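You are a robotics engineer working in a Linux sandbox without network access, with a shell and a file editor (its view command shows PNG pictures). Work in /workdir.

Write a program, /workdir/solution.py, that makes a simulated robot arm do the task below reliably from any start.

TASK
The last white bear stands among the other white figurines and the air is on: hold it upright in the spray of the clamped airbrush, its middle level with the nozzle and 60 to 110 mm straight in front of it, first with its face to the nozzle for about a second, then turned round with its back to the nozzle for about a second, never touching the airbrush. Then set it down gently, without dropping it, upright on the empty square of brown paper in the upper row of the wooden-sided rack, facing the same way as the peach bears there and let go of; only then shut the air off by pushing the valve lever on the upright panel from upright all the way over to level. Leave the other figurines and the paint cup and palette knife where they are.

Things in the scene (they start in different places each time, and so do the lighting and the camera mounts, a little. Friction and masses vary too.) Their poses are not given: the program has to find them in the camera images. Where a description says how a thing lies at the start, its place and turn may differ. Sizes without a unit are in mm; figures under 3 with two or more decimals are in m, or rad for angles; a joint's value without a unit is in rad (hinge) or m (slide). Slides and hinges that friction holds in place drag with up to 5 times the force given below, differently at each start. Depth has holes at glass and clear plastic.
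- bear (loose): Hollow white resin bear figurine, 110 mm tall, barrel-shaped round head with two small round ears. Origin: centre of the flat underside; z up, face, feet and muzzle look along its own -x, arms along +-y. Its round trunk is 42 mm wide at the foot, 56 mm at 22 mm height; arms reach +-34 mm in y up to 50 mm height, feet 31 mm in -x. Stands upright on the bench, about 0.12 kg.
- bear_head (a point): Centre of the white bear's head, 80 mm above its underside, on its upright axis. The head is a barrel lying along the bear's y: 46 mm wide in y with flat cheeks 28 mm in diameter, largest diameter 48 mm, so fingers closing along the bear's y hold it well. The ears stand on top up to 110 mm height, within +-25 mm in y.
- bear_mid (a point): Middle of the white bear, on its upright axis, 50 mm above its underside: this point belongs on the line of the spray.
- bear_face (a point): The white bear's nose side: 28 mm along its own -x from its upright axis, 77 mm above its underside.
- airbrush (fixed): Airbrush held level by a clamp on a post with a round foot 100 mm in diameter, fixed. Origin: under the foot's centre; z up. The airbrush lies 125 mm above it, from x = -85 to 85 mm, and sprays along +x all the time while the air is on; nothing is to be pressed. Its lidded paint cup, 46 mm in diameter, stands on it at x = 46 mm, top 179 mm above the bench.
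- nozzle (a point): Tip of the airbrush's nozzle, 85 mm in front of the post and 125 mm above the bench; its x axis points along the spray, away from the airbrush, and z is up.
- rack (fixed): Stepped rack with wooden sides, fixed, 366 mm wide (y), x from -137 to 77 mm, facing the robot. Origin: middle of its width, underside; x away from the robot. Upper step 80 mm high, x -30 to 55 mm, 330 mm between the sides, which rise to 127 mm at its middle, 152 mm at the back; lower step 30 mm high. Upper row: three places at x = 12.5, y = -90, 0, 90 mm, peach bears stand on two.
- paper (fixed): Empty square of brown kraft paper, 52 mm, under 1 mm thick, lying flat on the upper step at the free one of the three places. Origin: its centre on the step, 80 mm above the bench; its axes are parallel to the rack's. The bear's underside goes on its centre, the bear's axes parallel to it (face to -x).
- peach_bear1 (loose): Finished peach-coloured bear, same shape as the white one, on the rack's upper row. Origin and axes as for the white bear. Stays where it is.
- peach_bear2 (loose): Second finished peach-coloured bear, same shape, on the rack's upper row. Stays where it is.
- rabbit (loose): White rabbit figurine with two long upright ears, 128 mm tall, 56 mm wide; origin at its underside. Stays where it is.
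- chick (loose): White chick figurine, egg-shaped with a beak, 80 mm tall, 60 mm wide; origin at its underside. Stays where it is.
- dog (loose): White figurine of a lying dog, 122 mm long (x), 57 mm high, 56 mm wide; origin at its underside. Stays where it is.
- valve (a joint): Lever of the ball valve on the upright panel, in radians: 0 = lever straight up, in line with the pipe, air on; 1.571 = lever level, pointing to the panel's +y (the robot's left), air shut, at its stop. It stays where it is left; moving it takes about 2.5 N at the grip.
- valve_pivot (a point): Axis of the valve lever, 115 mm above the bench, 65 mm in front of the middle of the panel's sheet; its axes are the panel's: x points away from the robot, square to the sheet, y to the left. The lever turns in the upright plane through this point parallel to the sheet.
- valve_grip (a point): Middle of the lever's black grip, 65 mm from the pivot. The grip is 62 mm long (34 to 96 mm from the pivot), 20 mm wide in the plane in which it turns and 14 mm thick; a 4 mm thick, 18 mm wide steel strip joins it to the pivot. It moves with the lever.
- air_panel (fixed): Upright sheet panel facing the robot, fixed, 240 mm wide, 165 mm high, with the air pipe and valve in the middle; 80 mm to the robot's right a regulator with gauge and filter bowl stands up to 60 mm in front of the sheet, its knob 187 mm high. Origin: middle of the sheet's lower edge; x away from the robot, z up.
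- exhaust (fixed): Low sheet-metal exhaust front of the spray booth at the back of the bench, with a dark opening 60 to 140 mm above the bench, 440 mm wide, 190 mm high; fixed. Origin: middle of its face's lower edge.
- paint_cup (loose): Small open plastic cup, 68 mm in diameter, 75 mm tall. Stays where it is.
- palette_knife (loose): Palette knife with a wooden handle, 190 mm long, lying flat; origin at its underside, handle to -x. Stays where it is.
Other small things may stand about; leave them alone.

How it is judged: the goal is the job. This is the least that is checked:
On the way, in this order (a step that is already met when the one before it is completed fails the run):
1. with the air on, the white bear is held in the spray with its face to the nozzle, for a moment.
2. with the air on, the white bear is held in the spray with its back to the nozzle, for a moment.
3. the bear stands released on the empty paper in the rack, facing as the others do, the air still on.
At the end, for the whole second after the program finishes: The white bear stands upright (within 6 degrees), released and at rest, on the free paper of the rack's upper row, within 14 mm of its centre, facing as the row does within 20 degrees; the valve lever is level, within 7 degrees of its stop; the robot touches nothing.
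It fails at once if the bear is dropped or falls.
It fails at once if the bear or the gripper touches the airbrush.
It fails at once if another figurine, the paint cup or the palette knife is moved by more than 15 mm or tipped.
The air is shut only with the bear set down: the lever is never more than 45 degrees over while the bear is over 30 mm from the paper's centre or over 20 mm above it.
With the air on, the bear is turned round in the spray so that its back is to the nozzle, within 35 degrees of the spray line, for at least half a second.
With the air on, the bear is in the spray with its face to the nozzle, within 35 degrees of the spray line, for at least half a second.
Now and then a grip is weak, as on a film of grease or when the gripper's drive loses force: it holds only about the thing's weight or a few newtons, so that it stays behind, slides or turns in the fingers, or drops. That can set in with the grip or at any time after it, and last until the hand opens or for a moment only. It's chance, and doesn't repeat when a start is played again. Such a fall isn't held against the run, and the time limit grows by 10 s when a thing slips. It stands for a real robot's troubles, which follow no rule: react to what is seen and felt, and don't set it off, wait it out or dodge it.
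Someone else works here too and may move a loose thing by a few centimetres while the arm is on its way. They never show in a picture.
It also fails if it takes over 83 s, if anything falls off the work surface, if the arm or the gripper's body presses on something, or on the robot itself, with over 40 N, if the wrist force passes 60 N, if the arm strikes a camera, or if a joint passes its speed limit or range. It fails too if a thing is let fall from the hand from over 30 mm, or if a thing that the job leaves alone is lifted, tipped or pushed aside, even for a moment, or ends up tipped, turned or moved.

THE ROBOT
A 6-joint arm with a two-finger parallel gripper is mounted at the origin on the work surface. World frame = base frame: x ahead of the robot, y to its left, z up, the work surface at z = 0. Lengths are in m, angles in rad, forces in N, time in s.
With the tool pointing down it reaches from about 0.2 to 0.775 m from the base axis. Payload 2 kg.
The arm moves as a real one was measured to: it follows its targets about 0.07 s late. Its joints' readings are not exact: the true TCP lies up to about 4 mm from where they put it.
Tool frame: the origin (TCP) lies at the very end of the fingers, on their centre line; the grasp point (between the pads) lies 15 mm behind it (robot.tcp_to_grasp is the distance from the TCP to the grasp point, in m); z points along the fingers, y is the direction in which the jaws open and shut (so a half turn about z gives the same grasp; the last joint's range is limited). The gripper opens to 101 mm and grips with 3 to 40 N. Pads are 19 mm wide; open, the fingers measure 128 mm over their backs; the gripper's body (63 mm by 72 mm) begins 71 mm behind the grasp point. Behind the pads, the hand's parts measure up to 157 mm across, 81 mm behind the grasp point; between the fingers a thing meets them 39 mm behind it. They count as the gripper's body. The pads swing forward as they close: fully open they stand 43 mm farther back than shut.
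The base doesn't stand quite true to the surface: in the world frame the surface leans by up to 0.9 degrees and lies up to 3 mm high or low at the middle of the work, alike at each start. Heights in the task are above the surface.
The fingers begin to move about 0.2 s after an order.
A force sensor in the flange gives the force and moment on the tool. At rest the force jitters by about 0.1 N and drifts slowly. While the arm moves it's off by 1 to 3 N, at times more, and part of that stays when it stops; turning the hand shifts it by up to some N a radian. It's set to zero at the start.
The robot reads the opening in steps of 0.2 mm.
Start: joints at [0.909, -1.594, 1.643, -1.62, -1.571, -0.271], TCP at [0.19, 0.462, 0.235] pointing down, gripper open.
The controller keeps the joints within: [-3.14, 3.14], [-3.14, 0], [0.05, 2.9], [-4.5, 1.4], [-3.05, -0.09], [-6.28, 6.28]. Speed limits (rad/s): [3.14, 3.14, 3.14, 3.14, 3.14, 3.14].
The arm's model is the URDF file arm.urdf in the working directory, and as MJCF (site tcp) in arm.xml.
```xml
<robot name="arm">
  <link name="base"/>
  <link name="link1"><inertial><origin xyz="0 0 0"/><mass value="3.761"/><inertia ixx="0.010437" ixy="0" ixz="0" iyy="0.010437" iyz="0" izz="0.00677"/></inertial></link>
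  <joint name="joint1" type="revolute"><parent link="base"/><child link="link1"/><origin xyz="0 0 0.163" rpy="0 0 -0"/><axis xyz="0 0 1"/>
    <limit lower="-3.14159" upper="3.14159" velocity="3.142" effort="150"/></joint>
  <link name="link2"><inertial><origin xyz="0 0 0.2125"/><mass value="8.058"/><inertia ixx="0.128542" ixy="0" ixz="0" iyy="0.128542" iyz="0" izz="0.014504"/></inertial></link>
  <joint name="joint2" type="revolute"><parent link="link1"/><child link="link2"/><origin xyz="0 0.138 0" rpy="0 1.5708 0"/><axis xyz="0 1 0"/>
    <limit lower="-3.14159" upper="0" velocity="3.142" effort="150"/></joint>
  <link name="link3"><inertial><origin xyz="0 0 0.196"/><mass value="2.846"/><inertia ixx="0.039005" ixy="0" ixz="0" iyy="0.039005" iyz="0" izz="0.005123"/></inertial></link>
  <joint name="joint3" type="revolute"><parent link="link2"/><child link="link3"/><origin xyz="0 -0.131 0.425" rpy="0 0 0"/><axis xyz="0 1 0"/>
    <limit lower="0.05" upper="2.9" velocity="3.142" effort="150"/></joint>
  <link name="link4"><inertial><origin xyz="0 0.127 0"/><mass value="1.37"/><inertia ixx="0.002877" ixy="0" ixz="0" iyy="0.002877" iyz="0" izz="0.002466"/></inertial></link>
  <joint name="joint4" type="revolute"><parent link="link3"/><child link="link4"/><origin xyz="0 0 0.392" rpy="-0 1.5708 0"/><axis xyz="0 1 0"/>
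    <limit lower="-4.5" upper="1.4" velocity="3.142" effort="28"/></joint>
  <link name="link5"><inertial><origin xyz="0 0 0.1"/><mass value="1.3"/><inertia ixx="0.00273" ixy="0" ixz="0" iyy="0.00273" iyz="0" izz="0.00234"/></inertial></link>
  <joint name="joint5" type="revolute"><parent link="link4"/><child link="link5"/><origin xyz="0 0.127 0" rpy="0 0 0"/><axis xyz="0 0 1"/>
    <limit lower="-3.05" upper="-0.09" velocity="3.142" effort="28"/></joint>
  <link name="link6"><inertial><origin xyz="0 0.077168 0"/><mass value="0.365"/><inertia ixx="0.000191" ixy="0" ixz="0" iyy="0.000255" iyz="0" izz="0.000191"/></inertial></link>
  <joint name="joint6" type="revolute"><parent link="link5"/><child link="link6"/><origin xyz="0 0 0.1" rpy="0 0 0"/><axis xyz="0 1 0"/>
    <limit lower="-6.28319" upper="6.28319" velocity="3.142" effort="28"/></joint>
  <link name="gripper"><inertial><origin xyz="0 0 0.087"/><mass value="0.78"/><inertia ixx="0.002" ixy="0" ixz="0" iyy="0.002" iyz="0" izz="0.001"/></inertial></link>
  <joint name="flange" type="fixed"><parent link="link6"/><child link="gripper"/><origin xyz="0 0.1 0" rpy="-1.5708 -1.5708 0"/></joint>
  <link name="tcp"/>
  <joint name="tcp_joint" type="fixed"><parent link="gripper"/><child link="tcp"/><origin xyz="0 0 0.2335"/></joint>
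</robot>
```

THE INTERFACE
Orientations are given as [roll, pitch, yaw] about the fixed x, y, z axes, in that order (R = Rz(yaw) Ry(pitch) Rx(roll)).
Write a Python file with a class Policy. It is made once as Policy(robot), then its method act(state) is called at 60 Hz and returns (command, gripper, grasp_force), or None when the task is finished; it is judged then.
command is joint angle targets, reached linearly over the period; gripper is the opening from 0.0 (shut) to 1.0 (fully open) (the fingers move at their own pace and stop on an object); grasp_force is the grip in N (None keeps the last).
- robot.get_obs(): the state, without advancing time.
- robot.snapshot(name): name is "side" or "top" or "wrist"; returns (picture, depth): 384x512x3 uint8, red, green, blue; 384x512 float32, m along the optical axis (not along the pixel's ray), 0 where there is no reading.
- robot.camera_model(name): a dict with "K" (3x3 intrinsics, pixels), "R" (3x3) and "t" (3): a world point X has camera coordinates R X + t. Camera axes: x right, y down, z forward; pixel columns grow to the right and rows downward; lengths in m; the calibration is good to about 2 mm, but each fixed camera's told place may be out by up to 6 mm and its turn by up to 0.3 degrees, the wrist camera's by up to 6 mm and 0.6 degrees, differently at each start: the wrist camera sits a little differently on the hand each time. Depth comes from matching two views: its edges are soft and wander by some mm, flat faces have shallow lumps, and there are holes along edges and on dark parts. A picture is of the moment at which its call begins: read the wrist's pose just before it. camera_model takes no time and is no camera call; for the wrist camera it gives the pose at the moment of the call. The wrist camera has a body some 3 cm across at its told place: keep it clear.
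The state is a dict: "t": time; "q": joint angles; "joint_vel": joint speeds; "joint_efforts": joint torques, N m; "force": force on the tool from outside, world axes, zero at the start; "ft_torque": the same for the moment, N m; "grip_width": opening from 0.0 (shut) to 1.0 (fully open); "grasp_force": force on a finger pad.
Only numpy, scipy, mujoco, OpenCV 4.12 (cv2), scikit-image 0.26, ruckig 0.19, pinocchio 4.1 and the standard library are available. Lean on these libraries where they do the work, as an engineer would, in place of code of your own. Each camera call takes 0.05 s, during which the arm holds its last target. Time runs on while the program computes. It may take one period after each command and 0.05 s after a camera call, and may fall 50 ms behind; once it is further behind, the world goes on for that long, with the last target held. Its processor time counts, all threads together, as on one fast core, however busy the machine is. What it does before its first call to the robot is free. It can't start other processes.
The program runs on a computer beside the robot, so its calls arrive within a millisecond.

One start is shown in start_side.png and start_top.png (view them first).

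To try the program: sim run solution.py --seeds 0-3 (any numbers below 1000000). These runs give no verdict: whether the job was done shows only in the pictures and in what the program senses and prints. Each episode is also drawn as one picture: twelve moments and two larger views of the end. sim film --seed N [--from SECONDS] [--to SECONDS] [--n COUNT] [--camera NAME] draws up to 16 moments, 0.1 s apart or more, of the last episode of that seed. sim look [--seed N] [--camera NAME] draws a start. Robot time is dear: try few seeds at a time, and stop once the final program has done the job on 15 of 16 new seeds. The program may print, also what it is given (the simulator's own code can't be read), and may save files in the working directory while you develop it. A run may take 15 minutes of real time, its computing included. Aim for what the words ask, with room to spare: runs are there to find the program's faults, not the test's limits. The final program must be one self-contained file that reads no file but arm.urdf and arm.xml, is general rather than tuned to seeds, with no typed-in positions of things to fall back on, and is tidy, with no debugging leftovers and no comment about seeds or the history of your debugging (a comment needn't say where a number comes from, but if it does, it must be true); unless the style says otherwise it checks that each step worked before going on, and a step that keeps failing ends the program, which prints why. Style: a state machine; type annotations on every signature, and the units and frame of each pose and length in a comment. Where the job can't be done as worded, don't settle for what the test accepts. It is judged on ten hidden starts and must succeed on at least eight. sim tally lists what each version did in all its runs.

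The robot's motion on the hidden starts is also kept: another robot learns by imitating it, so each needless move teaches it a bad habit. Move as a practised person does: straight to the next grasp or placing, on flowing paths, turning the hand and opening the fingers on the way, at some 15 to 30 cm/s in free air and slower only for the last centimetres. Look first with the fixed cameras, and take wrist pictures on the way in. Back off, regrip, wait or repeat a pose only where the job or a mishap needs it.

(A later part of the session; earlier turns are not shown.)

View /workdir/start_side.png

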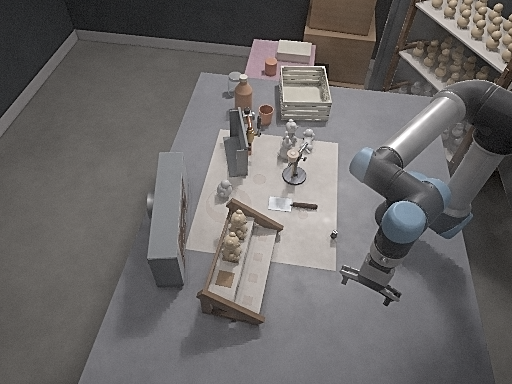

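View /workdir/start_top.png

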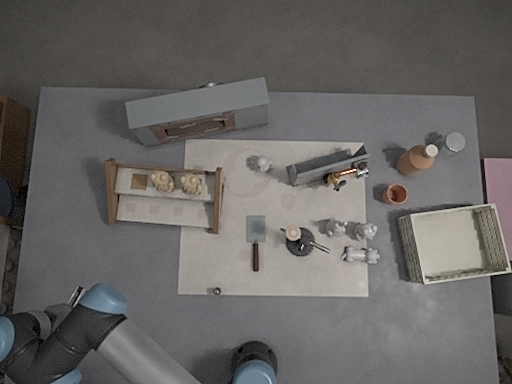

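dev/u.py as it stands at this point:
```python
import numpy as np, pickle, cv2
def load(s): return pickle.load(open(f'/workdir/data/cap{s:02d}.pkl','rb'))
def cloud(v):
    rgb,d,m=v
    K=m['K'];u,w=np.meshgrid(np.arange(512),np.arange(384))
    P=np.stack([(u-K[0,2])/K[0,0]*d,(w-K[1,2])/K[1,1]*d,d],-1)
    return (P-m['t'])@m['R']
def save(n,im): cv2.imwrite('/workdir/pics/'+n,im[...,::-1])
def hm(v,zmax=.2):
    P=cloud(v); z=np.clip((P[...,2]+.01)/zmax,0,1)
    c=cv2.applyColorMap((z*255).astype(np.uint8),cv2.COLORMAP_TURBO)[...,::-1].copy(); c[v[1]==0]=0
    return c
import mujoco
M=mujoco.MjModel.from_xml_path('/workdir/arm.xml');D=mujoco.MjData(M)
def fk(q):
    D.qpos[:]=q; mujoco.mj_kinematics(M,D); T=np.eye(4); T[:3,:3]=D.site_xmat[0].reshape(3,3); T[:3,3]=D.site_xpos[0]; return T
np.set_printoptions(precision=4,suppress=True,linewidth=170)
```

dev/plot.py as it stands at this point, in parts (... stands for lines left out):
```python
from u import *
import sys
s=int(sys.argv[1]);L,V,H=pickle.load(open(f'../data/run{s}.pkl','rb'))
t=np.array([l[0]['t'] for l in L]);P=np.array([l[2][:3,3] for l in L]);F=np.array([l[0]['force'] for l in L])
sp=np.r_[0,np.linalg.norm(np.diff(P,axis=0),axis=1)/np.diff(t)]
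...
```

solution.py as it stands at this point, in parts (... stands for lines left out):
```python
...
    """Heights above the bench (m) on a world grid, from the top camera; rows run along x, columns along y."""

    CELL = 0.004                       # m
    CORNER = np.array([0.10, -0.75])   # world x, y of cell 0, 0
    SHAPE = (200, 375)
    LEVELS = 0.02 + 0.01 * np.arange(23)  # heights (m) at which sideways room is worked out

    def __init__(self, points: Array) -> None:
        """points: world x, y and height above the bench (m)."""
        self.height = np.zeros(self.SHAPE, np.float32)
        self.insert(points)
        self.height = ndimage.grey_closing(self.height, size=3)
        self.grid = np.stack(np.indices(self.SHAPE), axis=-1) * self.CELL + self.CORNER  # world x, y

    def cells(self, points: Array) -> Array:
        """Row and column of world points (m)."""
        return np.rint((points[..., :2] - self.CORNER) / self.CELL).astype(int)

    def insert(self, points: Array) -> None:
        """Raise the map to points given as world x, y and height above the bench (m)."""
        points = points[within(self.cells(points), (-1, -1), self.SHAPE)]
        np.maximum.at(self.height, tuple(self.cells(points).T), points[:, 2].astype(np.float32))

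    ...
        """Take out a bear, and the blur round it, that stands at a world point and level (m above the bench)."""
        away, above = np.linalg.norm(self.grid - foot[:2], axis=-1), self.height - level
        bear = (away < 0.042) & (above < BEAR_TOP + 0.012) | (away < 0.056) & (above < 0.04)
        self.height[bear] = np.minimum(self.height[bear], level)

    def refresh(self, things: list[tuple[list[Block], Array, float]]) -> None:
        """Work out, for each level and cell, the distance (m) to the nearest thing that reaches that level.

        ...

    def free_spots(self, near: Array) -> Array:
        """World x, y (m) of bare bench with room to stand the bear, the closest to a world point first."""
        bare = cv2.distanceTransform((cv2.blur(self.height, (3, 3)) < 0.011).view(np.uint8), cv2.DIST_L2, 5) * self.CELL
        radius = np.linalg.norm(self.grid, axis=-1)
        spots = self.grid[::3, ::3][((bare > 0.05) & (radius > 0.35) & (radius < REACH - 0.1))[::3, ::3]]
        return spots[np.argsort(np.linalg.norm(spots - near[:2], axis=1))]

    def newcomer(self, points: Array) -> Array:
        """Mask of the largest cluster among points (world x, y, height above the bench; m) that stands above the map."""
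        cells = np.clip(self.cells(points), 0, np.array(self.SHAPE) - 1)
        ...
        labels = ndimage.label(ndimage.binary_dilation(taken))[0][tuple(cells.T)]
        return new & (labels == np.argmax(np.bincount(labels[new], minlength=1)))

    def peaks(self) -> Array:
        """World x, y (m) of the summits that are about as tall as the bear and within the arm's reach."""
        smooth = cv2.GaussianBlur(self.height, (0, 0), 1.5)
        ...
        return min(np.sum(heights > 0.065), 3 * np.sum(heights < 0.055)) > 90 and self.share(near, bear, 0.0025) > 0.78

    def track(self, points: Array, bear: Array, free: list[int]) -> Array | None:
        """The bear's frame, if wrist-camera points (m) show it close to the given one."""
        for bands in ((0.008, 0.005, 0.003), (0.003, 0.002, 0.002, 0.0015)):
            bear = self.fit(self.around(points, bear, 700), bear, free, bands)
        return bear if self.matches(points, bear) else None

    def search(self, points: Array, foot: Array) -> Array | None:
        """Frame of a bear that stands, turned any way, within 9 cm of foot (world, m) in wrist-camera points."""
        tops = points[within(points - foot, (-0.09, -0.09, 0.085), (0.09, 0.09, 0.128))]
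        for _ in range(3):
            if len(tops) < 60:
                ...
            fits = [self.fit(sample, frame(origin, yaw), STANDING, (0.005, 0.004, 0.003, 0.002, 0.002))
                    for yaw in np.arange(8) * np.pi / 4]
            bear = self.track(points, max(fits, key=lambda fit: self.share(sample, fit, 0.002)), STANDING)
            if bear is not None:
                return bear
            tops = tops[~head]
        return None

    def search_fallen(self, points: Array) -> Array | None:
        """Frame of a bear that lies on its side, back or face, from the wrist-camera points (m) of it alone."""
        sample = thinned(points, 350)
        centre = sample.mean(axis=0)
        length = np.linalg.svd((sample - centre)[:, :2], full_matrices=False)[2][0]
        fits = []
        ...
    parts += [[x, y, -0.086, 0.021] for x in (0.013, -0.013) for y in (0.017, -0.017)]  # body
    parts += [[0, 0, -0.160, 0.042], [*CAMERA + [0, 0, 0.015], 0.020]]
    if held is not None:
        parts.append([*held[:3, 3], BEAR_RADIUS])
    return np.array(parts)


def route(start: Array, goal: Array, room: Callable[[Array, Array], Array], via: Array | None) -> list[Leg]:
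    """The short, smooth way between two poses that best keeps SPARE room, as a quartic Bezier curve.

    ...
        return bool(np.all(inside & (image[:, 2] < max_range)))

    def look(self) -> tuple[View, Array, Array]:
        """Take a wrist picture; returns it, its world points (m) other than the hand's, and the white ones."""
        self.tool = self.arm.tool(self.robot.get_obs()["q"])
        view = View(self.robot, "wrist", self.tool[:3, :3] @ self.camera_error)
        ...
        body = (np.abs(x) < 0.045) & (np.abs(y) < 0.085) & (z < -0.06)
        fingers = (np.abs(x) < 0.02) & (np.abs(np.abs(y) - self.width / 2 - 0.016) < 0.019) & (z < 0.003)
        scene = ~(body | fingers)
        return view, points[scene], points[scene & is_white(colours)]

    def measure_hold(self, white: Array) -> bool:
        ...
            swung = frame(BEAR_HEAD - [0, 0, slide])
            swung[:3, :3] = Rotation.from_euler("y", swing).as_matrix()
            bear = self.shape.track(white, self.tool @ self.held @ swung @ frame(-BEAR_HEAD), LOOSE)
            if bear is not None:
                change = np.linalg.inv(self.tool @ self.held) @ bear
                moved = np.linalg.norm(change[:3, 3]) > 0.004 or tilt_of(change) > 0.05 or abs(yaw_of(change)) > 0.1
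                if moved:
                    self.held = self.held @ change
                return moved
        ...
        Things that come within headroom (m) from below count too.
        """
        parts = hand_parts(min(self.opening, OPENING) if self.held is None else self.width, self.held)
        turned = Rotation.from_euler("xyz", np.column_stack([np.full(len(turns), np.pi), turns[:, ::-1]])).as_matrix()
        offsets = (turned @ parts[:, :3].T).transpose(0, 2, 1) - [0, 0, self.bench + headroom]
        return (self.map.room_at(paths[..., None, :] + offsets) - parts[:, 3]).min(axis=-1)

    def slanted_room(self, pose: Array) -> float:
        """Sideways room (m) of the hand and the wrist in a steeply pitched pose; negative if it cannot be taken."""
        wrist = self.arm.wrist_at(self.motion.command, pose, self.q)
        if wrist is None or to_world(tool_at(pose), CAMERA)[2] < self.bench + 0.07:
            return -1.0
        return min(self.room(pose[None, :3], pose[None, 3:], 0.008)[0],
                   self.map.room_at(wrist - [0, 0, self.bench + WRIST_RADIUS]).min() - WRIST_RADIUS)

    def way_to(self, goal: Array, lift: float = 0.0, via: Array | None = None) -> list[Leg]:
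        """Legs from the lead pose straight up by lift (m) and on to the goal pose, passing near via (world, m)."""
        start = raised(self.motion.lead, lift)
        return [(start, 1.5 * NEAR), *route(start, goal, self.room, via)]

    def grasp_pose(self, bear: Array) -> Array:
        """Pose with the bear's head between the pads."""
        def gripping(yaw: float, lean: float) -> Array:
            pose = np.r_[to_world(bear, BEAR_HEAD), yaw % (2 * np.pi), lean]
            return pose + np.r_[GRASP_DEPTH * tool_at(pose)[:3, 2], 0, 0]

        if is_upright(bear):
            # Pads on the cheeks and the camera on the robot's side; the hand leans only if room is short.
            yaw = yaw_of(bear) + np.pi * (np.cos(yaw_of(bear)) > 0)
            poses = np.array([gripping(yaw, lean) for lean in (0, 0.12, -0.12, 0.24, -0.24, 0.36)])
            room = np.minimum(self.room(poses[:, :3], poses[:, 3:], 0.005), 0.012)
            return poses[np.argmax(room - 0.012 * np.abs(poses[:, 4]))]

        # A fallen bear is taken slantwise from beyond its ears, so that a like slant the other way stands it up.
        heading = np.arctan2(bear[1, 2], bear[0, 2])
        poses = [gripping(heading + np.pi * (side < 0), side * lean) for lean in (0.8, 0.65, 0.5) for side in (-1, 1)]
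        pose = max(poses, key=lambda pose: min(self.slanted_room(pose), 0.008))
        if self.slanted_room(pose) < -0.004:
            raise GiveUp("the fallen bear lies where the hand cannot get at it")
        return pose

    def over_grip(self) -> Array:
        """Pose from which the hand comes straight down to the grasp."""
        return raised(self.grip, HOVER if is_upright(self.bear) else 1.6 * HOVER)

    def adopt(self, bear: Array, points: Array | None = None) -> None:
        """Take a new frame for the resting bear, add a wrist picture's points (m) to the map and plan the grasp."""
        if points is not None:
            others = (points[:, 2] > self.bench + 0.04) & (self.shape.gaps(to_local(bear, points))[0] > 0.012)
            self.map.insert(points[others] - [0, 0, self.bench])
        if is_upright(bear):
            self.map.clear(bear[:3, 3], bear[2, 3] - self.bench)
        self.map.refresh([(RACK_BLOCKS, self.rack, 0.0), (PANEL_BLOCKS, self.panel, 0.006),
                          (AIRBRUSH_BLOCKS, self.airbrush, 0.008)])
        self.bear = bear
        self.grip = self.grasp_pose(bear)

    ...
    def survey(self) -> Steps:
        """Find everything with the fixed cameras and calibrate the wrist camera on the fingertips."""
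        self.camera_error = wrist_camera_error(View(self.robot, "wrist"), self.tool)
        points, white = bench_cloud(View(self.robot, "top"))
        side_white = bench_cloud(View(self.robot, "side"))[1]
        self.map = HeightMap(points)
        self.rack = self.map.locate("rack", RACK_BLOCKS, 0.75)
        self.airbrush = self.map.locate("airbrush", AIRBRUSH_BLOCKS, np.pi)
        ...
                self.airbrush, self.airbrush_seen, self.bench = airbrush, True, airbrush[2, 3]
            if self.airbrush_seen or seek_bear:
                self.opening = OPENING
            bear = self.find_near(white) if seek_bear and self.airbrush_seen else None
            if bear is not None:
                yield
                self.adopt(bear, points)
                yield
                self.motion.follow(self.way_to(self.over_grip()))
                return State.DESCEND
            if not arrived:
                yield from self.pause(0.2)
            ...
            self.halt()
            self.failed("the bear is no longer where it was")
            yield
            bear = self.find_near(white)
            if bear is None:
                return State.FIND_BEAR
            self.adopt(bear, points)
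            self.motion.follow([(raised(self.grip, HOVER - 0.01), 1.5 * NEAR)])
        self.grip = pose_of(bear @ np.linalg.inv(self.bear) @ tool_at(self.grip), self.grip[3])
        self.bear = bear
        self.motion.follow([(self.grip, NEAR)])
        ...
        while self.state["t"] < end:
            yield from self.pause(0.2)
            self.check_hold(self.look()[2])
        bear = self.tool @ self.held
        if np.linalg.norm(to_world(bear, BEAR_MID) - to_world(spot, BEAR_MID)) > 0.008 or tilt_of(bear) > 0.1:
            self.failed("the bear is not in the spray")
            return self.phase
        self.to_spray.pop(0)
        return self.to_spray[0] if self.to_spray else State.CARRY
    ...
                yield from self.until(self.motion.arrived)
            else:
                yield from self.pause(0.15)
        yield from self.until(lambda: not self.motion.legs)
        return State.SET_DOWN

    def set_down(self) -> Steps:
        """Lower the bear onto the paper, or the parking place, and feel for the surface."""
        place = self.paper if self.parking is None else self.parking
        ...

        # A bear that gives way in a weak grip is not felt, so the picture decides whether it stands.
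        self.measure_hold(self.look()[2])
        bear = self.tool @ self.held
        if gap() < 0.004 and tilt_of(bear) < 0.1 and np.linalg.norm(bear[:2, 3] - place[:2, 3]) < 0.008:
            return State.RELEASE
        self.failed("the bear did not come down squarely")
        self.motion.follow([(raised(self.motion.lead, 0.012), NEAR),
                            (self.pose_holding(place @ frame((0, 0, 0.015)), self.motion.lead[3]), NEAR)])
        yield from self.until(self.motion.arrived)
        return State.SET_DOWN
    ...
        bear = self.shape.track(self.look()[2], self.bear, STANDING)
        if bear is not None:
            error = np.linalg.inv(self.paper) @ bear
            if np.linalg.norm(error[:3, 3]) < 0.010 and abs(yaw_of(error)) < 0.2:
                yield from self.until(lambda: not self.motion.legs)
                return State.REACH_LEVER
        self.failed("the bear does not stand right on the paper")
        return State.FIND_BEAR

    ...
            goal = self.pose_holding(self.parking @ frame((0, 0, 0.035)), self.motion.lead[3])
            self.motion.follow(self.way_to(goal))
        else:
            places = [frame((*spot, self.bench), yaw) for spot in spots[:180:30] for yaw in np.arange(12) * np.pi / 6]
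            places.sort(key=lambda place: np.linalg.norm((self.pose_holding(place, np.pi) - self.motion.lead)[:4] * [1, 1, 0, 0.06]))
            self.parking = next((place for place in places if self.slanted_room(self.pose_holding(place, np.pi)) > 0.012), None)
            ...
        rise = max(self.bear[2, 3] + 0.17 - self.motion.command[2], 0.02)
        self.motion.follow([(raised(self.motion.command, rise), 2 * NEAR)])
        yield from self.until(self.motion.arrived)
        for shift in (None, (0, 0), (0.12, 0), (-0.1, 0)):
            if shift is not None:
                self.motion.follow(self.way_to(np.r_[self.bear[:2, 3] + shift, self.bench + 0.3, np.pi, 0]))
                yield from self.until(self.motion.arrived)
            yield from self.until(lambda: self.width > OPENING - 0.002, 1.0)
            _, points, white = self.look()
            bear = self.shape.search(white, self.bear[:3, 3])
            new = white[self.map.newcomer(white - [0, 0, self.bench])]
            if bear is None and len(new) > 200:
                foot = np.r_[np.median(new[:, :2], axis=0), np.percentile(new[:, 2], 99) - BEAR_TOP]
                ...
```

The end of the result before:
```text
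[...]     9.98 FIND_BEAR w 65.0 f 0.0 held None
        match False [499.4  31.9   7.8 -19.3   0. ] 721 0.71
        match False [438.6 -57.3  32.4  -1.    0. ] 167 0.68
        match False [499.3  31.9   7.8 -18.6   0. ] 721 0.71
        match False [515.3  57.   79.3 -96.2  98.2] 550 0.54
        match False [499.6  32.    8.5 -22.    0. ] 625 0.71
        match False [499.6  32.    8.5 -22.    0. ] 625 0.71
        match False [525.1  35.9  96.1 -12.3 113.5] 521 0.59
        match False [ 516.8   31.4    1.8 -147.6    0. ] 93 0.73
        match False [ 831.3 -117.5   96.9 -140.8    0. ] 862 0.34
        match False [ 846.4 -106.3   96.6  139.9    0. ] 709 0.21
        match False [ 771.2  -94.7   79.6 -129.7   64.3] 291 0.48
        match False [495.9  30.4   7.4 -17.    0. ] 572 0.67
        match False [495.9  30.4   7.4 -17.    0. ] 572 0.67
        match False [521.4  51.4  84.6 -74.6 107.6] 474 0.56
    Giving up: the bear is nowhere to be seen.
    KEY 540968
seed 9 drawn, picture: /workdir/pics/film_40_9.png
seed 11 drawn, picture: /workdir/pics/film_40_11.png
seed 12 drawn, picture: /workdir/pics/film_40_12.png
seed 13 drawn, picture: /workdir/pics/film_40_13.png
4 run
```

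```bash
cd /workdir/dev; cat > sheet.py <<'E'
from u import *
import sys
rows=[]
for a in sys.argv[1:]:
    s,t0=a.split(':');L,V,H=pickle.load(open(f'../data/run{s}.pkl','rb'));V=[v for v in V if v[0]>float(t0)][:5]
    ims=[cv2.putText(cv2.resize(v[2],(400,300)),f'{s} {v[0]:.1f} {v[1]}',(3,15),0,.5,(255,0,0)) for v in V];ims+=[ims[0]*0]*(5-len(ims));rows.append(np.hstack(ims))
save('a.png',np.vstack(rows))
E
python sheet.py 9:6.3 11:10.2 13:9.4; cd ..; sim film --seed 11 --from 10.6 --to 12.1 --n 16 --camera side
```

View /workdir/pics/a.png

```text
picture: /workdir/pics/part_0_11.png
```

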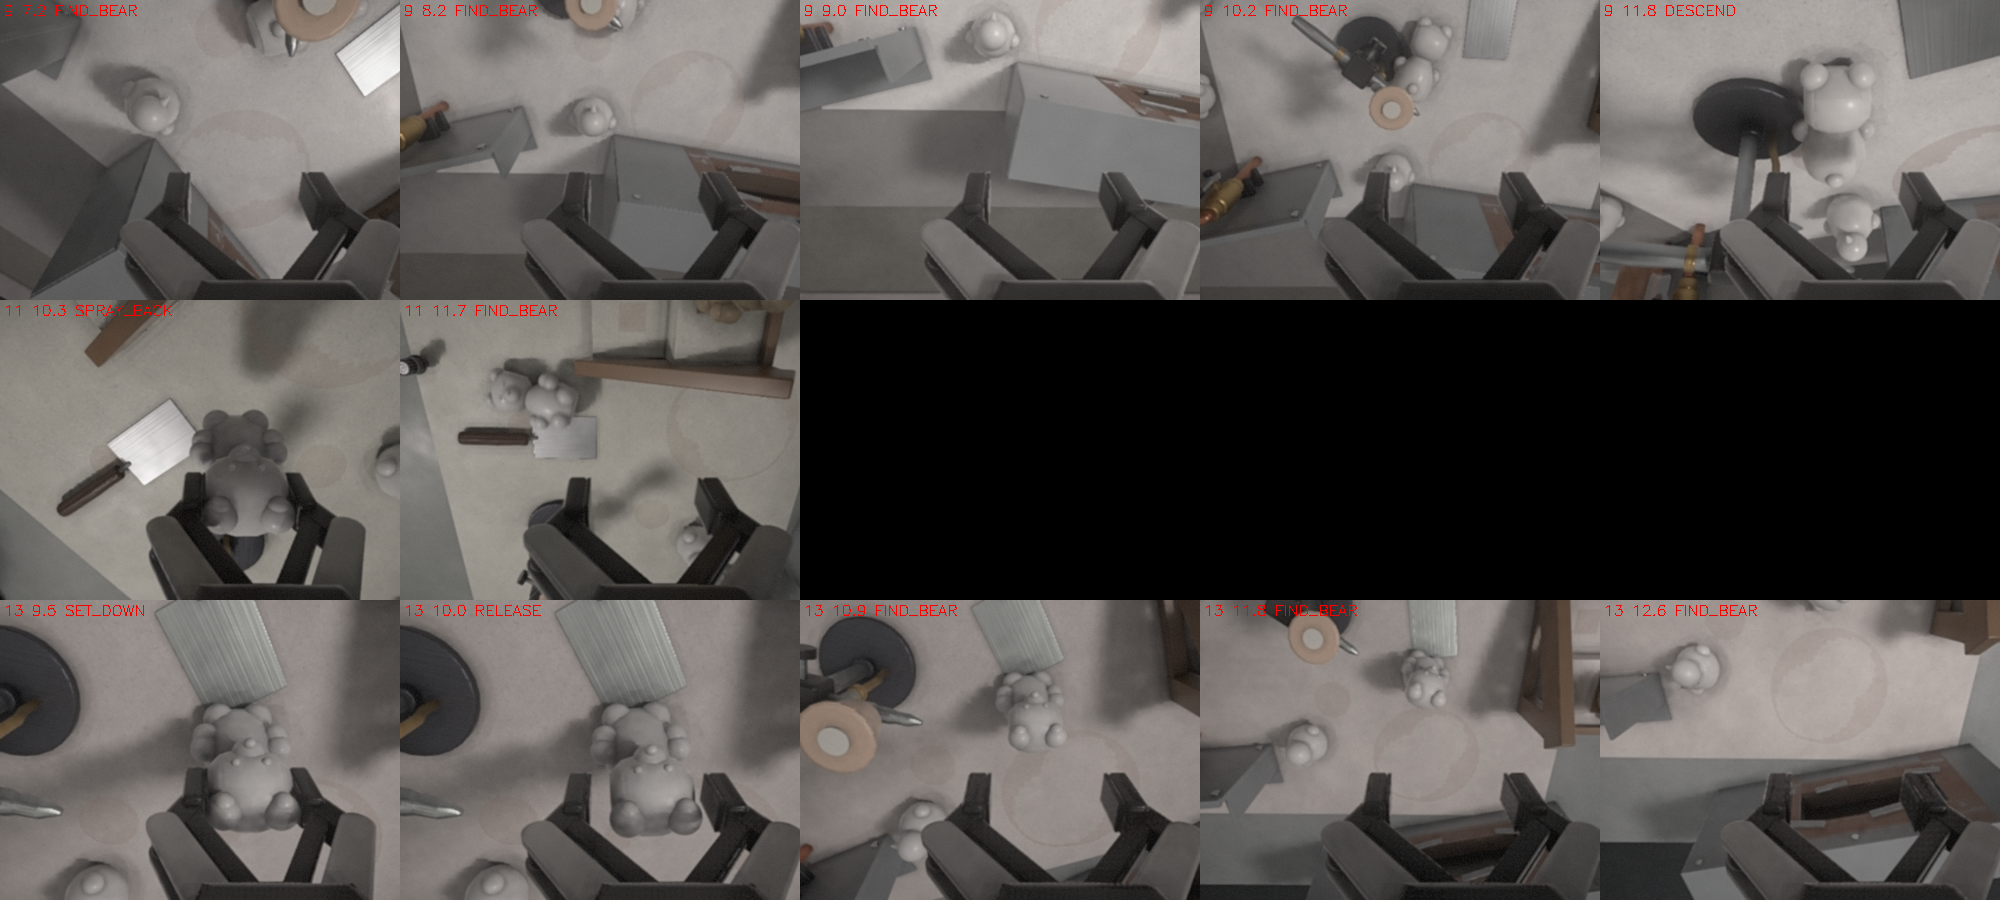

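```bash
cd /workdir; python - <<'E'
exec(open('dev/ed.py').read())
rep("        return view, points[scene], points[scene & is_white(colours)]","        return view, points[scene], points[scene & is_white(colours) & (points[:, 2] > self.bench + 0.01)]")
rep("other than the hand's, and the white ones.","other than the hand's, and the white ones above the bench.")
cut('''        for bands in ((0.008, 0.005, 0.003)''',"    def search(self",'''        for bands in ((0.008, 0.005, 0.003), (0.003, 0.002, 0.002, 0.0015)):
            bear = self.fit(self.around(points, bear, 700), bear, free, bands)
        if self.matches(points, bear):
            return bear
        return None if free is LOOSE else self.track(points, bear, LOOSE)

''')
rep('''show it close to the given one."""''','''show it close to the given one; it may tilt if nothing else fits."""''')
cut("    def newcomer(","    def peaks(",'''    def newcomers(self, points: Array) -> list[Array]:
        """Masks of the sizeable clusters, largest first, of points (world x, y, height; m) that the map lacks."""
        new = (points[:, 2] > 0.025) & (self.room_at(points - [0, 0, 0.005]) > 0.01)
        cells = tuple(np.clip(self.cells(points), 0, np.array(self.SHAPE) - 1).T)
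        taken = np.zeros(self.SHAPE, bool)
        taken[cells[0][new], cells[1][new]] = True
        labels = ndimage.label(ndimage.binary_dilation(taken))[0][cells]
        sizes = np.bincount(labels[new], minlength=1)
        return [new & (labels == label) for label in np.argsort(-sizes)[:3] if sizes[label] > 120]

''')
rep('''    def search_fallen(self, points: Array) -> Array | None:
        """Frame of a bear that lies on its side, back or face, from the wrist-camera points (m) of it alone."""
        sample = thinned(points, 350)
''','''    def search_fallen(self, points: Array, cluster: Array) -> Array | None:
        """Frame of a bear that lies on its side, back or face where a cluster of the wrist-camera points (m) is."""
        offsets = points - np.median(cluster, axis=0)
        sample = thinned(points[(np.hypot(offsets[:, 0], offsets[:, 1]) < 0.075) & (offsets[:, 2] < 0.03)], 350)
''')
rep('''        bare = cv2.distanceTransform((cv2.blur(self.height, (3, 3)) < 0.011).view(np.uint8), cv2.DIST_L2, 5) * self.CELL
''','''        plain = (cv2.blur(self.height, (3, 3)) < 0.011) & ~self.marks
        bare = cv2.distanceTransform(plain.view(np.uint8), cv2.DIST_L2, 5) * self.CELL
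''')
rep("(bare > 0.05)","(bare > 0.045)")
rep('''    def __init__(self, points: Array) -> None:
        """points: world x, y and height above the bench (m)."""
        self.height = np.zeros(self.SHAPE, np.float32)
''','''    def __init__(self, view: View, points: Array) -> None:
        """points: the view's world x, y and height above the bench (m)."""
        self.height = np.zeros(self.SHAPE, np.float32)
''')
rep('''# world x, y

    def cells''','''# world x, y
        self.room = np.empty(0)

        # Things too flat for depth, such as the knife's blade, show as sharp edges in the picture.
        grey = cv2.GaussianBlur(cv2.cvtColor(view.rgb, cv2.COLOR_RGB2GRAY), (3, 3), 0)
        edges = cv2.dilate(cv2.Canny(grey, 30, 55), np.ones((2, 2), np.uint8))
        pixels = view.pixels(np.dstack([self.grid, np.zeros(self.SHAPE)])).astype(np.float32)
        self.marks = cv2.remap(edges, pixels, None, cv2.INTER_NEAREST) > 0

    def cells''')
rep("        self.height[bear] = np.minimum(self.height[bear], level)\n","        self.height[bear] = np.minimum(self.height[bear], level)\n        self.marks[away < 0.056] = False\n")
rep('''        points, white = bench_cloud(View(self.robot, "top"))
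''','''        top = View(self.robot, "top")
        points, white = bench_cloud(top)
''')
rep("HeightMap(points)","HeightMap(top, points)")
rep("        parts.append([*held[:3, 3], BEAR_RADIUS])","        parts += [[*centre, BEAR_RADIUS] for centre in to_world(held, np.array([[0, 0, 0], BEAR_MID]))]")
rep('''        turned = Rotation.from_euler("xyz", np.col''','''        if self.held is not None and not is_upright(self.bear):
            headroom += BEAR_RADIUS
        turned = Rotation.from_euler("xyz", np.col''')
cut("    def slanted_room(","    def way_to(",'''    def slanted_room(self, pose: Array) -> float:
        """Sideways room (m) of the hand and the wrist in a steeply pitched pose; -1 if it cannot be taken."""
        wrist = self.arm.wrist_at(self.motion.command, pose, self.q)
        if wrist is None or np.hypot(*wrist[:, :2].T).min() < 0.25 or wrist[:, 2].min() < 2 * WRIST_RADIUS:
            return -1.0
        parts = hand_parts(OPENING, None)
        centres = np.vstack([to_world(tool_at(pose), parts[:, :3]) - [0, 0, 0.008], wrist - [0, 0, WRIST_RADIUS]])
        radii = np.r_[parts[:, 3], [WRIST_RADIUS] * len(wrist)]
        if to_world(tool_at(pose), CAMERA)[2] < self.bench + 0.07:
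            return -1.0
        return float(np.min(self.map.room_at(centres - [0, 0, self.bench]) - radii))

''')
cut("    def grasp_pose(","    def over_grip(",'''    def grasp_pose(self, bear: Array) -> Array:
        """Pose with the bear's head between the pads."""
        if is_upright(bear):
            # Pads on the cheeks and the camera on the robot's side; the hand leans only if room is short.
            yaw = yaw_of(bear) + np.pi * (np.cos(yaw_of(bear)) > 0)
            poses = np.array([round_head(bear, yaw, lean) for lean in (0, 0.12, -0.12, 0.24, -0.24, 0.36)])
            room = np.minimum(self.room(poses[:, :3], poses[:, 3:], 0.005), 0.012)
            return poses[np.argmax(room - 0.012 * np.abs(poses[:, 4]))]
        pose = max(fallen_grasps(bear, (0.8, 0.65, 0.5, 0.25, 0)), key=lambda pose: min(self.slanted_room(pose), 0.008))
        if self.slanted_room(pose) < -0.008:
            raise GiveUp("the fallen bear lies where the hand cannot get at it")
        return pose

    def fallen_parking(self, spots: Array) -> Array:
        """Frame, at one of the spots (world x, y, m), at which to stand up the bear that was picked up lying.

        If the present grip cannot stand it up, it is laid down turned so that the next grip can.
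        """
        def effort(place: Array) -> float:
            return float(np.linalg.norm((self.pose_holding(place, np.pi) - self.motion.lead)[:4] * [1, 1, 0, 0.06]))

        places = [frame((*spot, self.bench), yaw) for spot in spots for yaw in np.arange(12) * np.pi / 6]
        if abs(self.grip[4]) > 0.4:
            for place in sorted(places, key=effort):
                if self.slanted_room(self.pose_holding(place, np.pi)) > 0.012:
                    return place
        lying = frame(-to_world(self.bear, BEAR_MID) * [1, 1, 0] - [0, 0, self.bench]) @ self.bear
        for place in sorted((place @ lying for place in places), key=effort):
            ends = to_world(place, np.array([[0, 0, 0], BEAR_HEAD])) * [1, 1, 0]
            if (self.map.room_at(ends).min() > 0.05 and self.slanted_room(self.pose_holding(place, np.pi)) > 0.012
                    and self.slanted_room(fallen_grasps(place, (0.8,))[0]) > 0.02):
                return place
        raise GiveUp("there is no room to stand the fallen bear up")

''')
rep("def route(start",'''def round_head(bear: Array, yaw: float, pitch: float) -> Array:
    """Pose at this yaw and pitch with the pads centred on the bear's head."""
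    pose = np.r_[to_world(bear, BEAR_HEAD), yaw % (2 * np.pi), pitch]
    return pose + np.r_[GRASP_DEPTH * tool_at(pose)[:3, 2], 0, 0]


def fallen_grasps(bear: Array, slants: Iterable[float]) -> list[Array]:
    """Poses that take a lying bear's head slantwise from beyond the ears; a slant the other way then stands it up."""
    heading = np.arctan2(bear[1, 2], bear[0, 2])
    return [round_head(bear, heading + np.pi * (side < 0), side * slant) for slant in slants for side in (-1, 1)]


def route(start''')
cut("            places = [frame((*spot, self.bench), yaw) for spot in spots[:180:30]","        yield from self.until(lambda: not self.motion.legs)\n        return State.SET_DOWN\n\n    def find_bear",'''            self.parking = self.fallen_parking(spots[:400:40])
            goal = raised(self.pose_holding(self.parking, np.pi), 0.13)
            self.motion.follow([*self.way_to(np.r_[goal[:4], self.motion.lead[4]], LIFT), (goal, NEAR)])
''')
rep('''        bear = self.tool @ self.held
        if gap() < 0.004 and tilt_of(bear) < 0.1 and np.linalg.norm(bear[:2, 3] - place[:2, 3]) < 0.008:
            return State.RELEASE
''','''        bear = self.tool @ self.held
        square = tilt_of(bear) < 0.1 and np.linalg.norm(bear[:2, 3] - place[:2, 3]) < 0.008
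        if gap() < 0.004 and square or not is_upright(place):
            return State.RELEASE
''')
rep("self.pose_holding(place @ frame((0, 0, 0.015)), self.motion.lead[3])","raised(self.pose_holding(place, self.motion.lead[3]), 0.015)")
rep('''        bear = self.tool @ self.held
        self.bear, self.held, self.opening = frame(bear[:3, 3], yaw_of(bear)), None, OPENING
''','''        bear = self.tool @ self.held
        self.bear = frame(bear[:3, 3], yaw_of(bear)) if is_upright(bear) else bear
        self.held, self.opening = None, OPENING
''')
rep("            if bear is not None:\n                self.adopt(bear)\n","            if bear is not None and is_upright(bear):\n                self.adopt(bear)\n")
rep("abs(yaw_of(error)) < 0.2:","abs(yaw_of(error)) < 0.2 and tilt_of(error) < 0.08:")
rep("(None, (0, 0), (0.12, 0), (-0.1, 0))","(None, (-0.07, 0), (0.08, 0), (-0.18, 0))")
cut("            bear = self.shape.search(white, self.bear[:3, 3])\n            new =","            if bear is not None:\n                self.adopt(bear, points)\n                self.motion.follow(self.way_to(self.over_grip()))\n                return State.DESCEND\n        raise",'''            bear = self.find_near(white)
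            for cluster in self.map.newcomers(white - [0, 0, self.bench]):
                if bear is None:
                    foot = np.r_[np.median(white[cluster, :2], axis=0), np.percentile(white[cluster, 2], 99) - BEAR_TOP]
                    standing = foot[2] > self.bench - 0.015
                    bear = self.shape.search(white, foot) if standing else self.shape.search_fallen(white, white[cluster])
''')
rep("np.r_[self.bear[:2, 3] + shift, self.bench + 0.3, np.pi, 0]","np.r_[np.maximum(self.bear[:2, 3] + shift, [0.3, -1]), self.bench + 0.3, np.pi, 0]")
done()
E
cd dev; cat > t4.py <<'E'
import sys,os,time;sys.path.insert(0,'/workdir');os.chdir('/workdir')
from u import *
import solution as S
class R:
    def __init__(s,d): s.d=d
    def camera_model(s,n): return s.d[n][2]
    def snapshot(s,n): return s.d[n][:2]
ims=[]
for s in range(16):
    d=load(s);p=S.Policy(R(d));p.act(d['state']);v=S.View(R(d),'top')
    im=cv2.remap(v.rgb,v.pixels(np.dstack([p.map.grid,np.zeros(p.map.SHAPE)])).astype(np.float32),None,1);im[p.map.marks]=(255,0,0)
    c=p.map.cells(p.map.free_spots(np.zeros(2)));im[c[:,0],c[:,1]]=(0,0,255)
    ims.append(cv2.resize(im,None,fx=2,fy=2,interpolation=0)[::-1,::-1][60:360,110:610])
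save('a.png',np.vstack([np.hstack(ims[i*4:i*4+4]) for i in range(4)]))
E
python t4.py
```

View /workdir/pics/a.png

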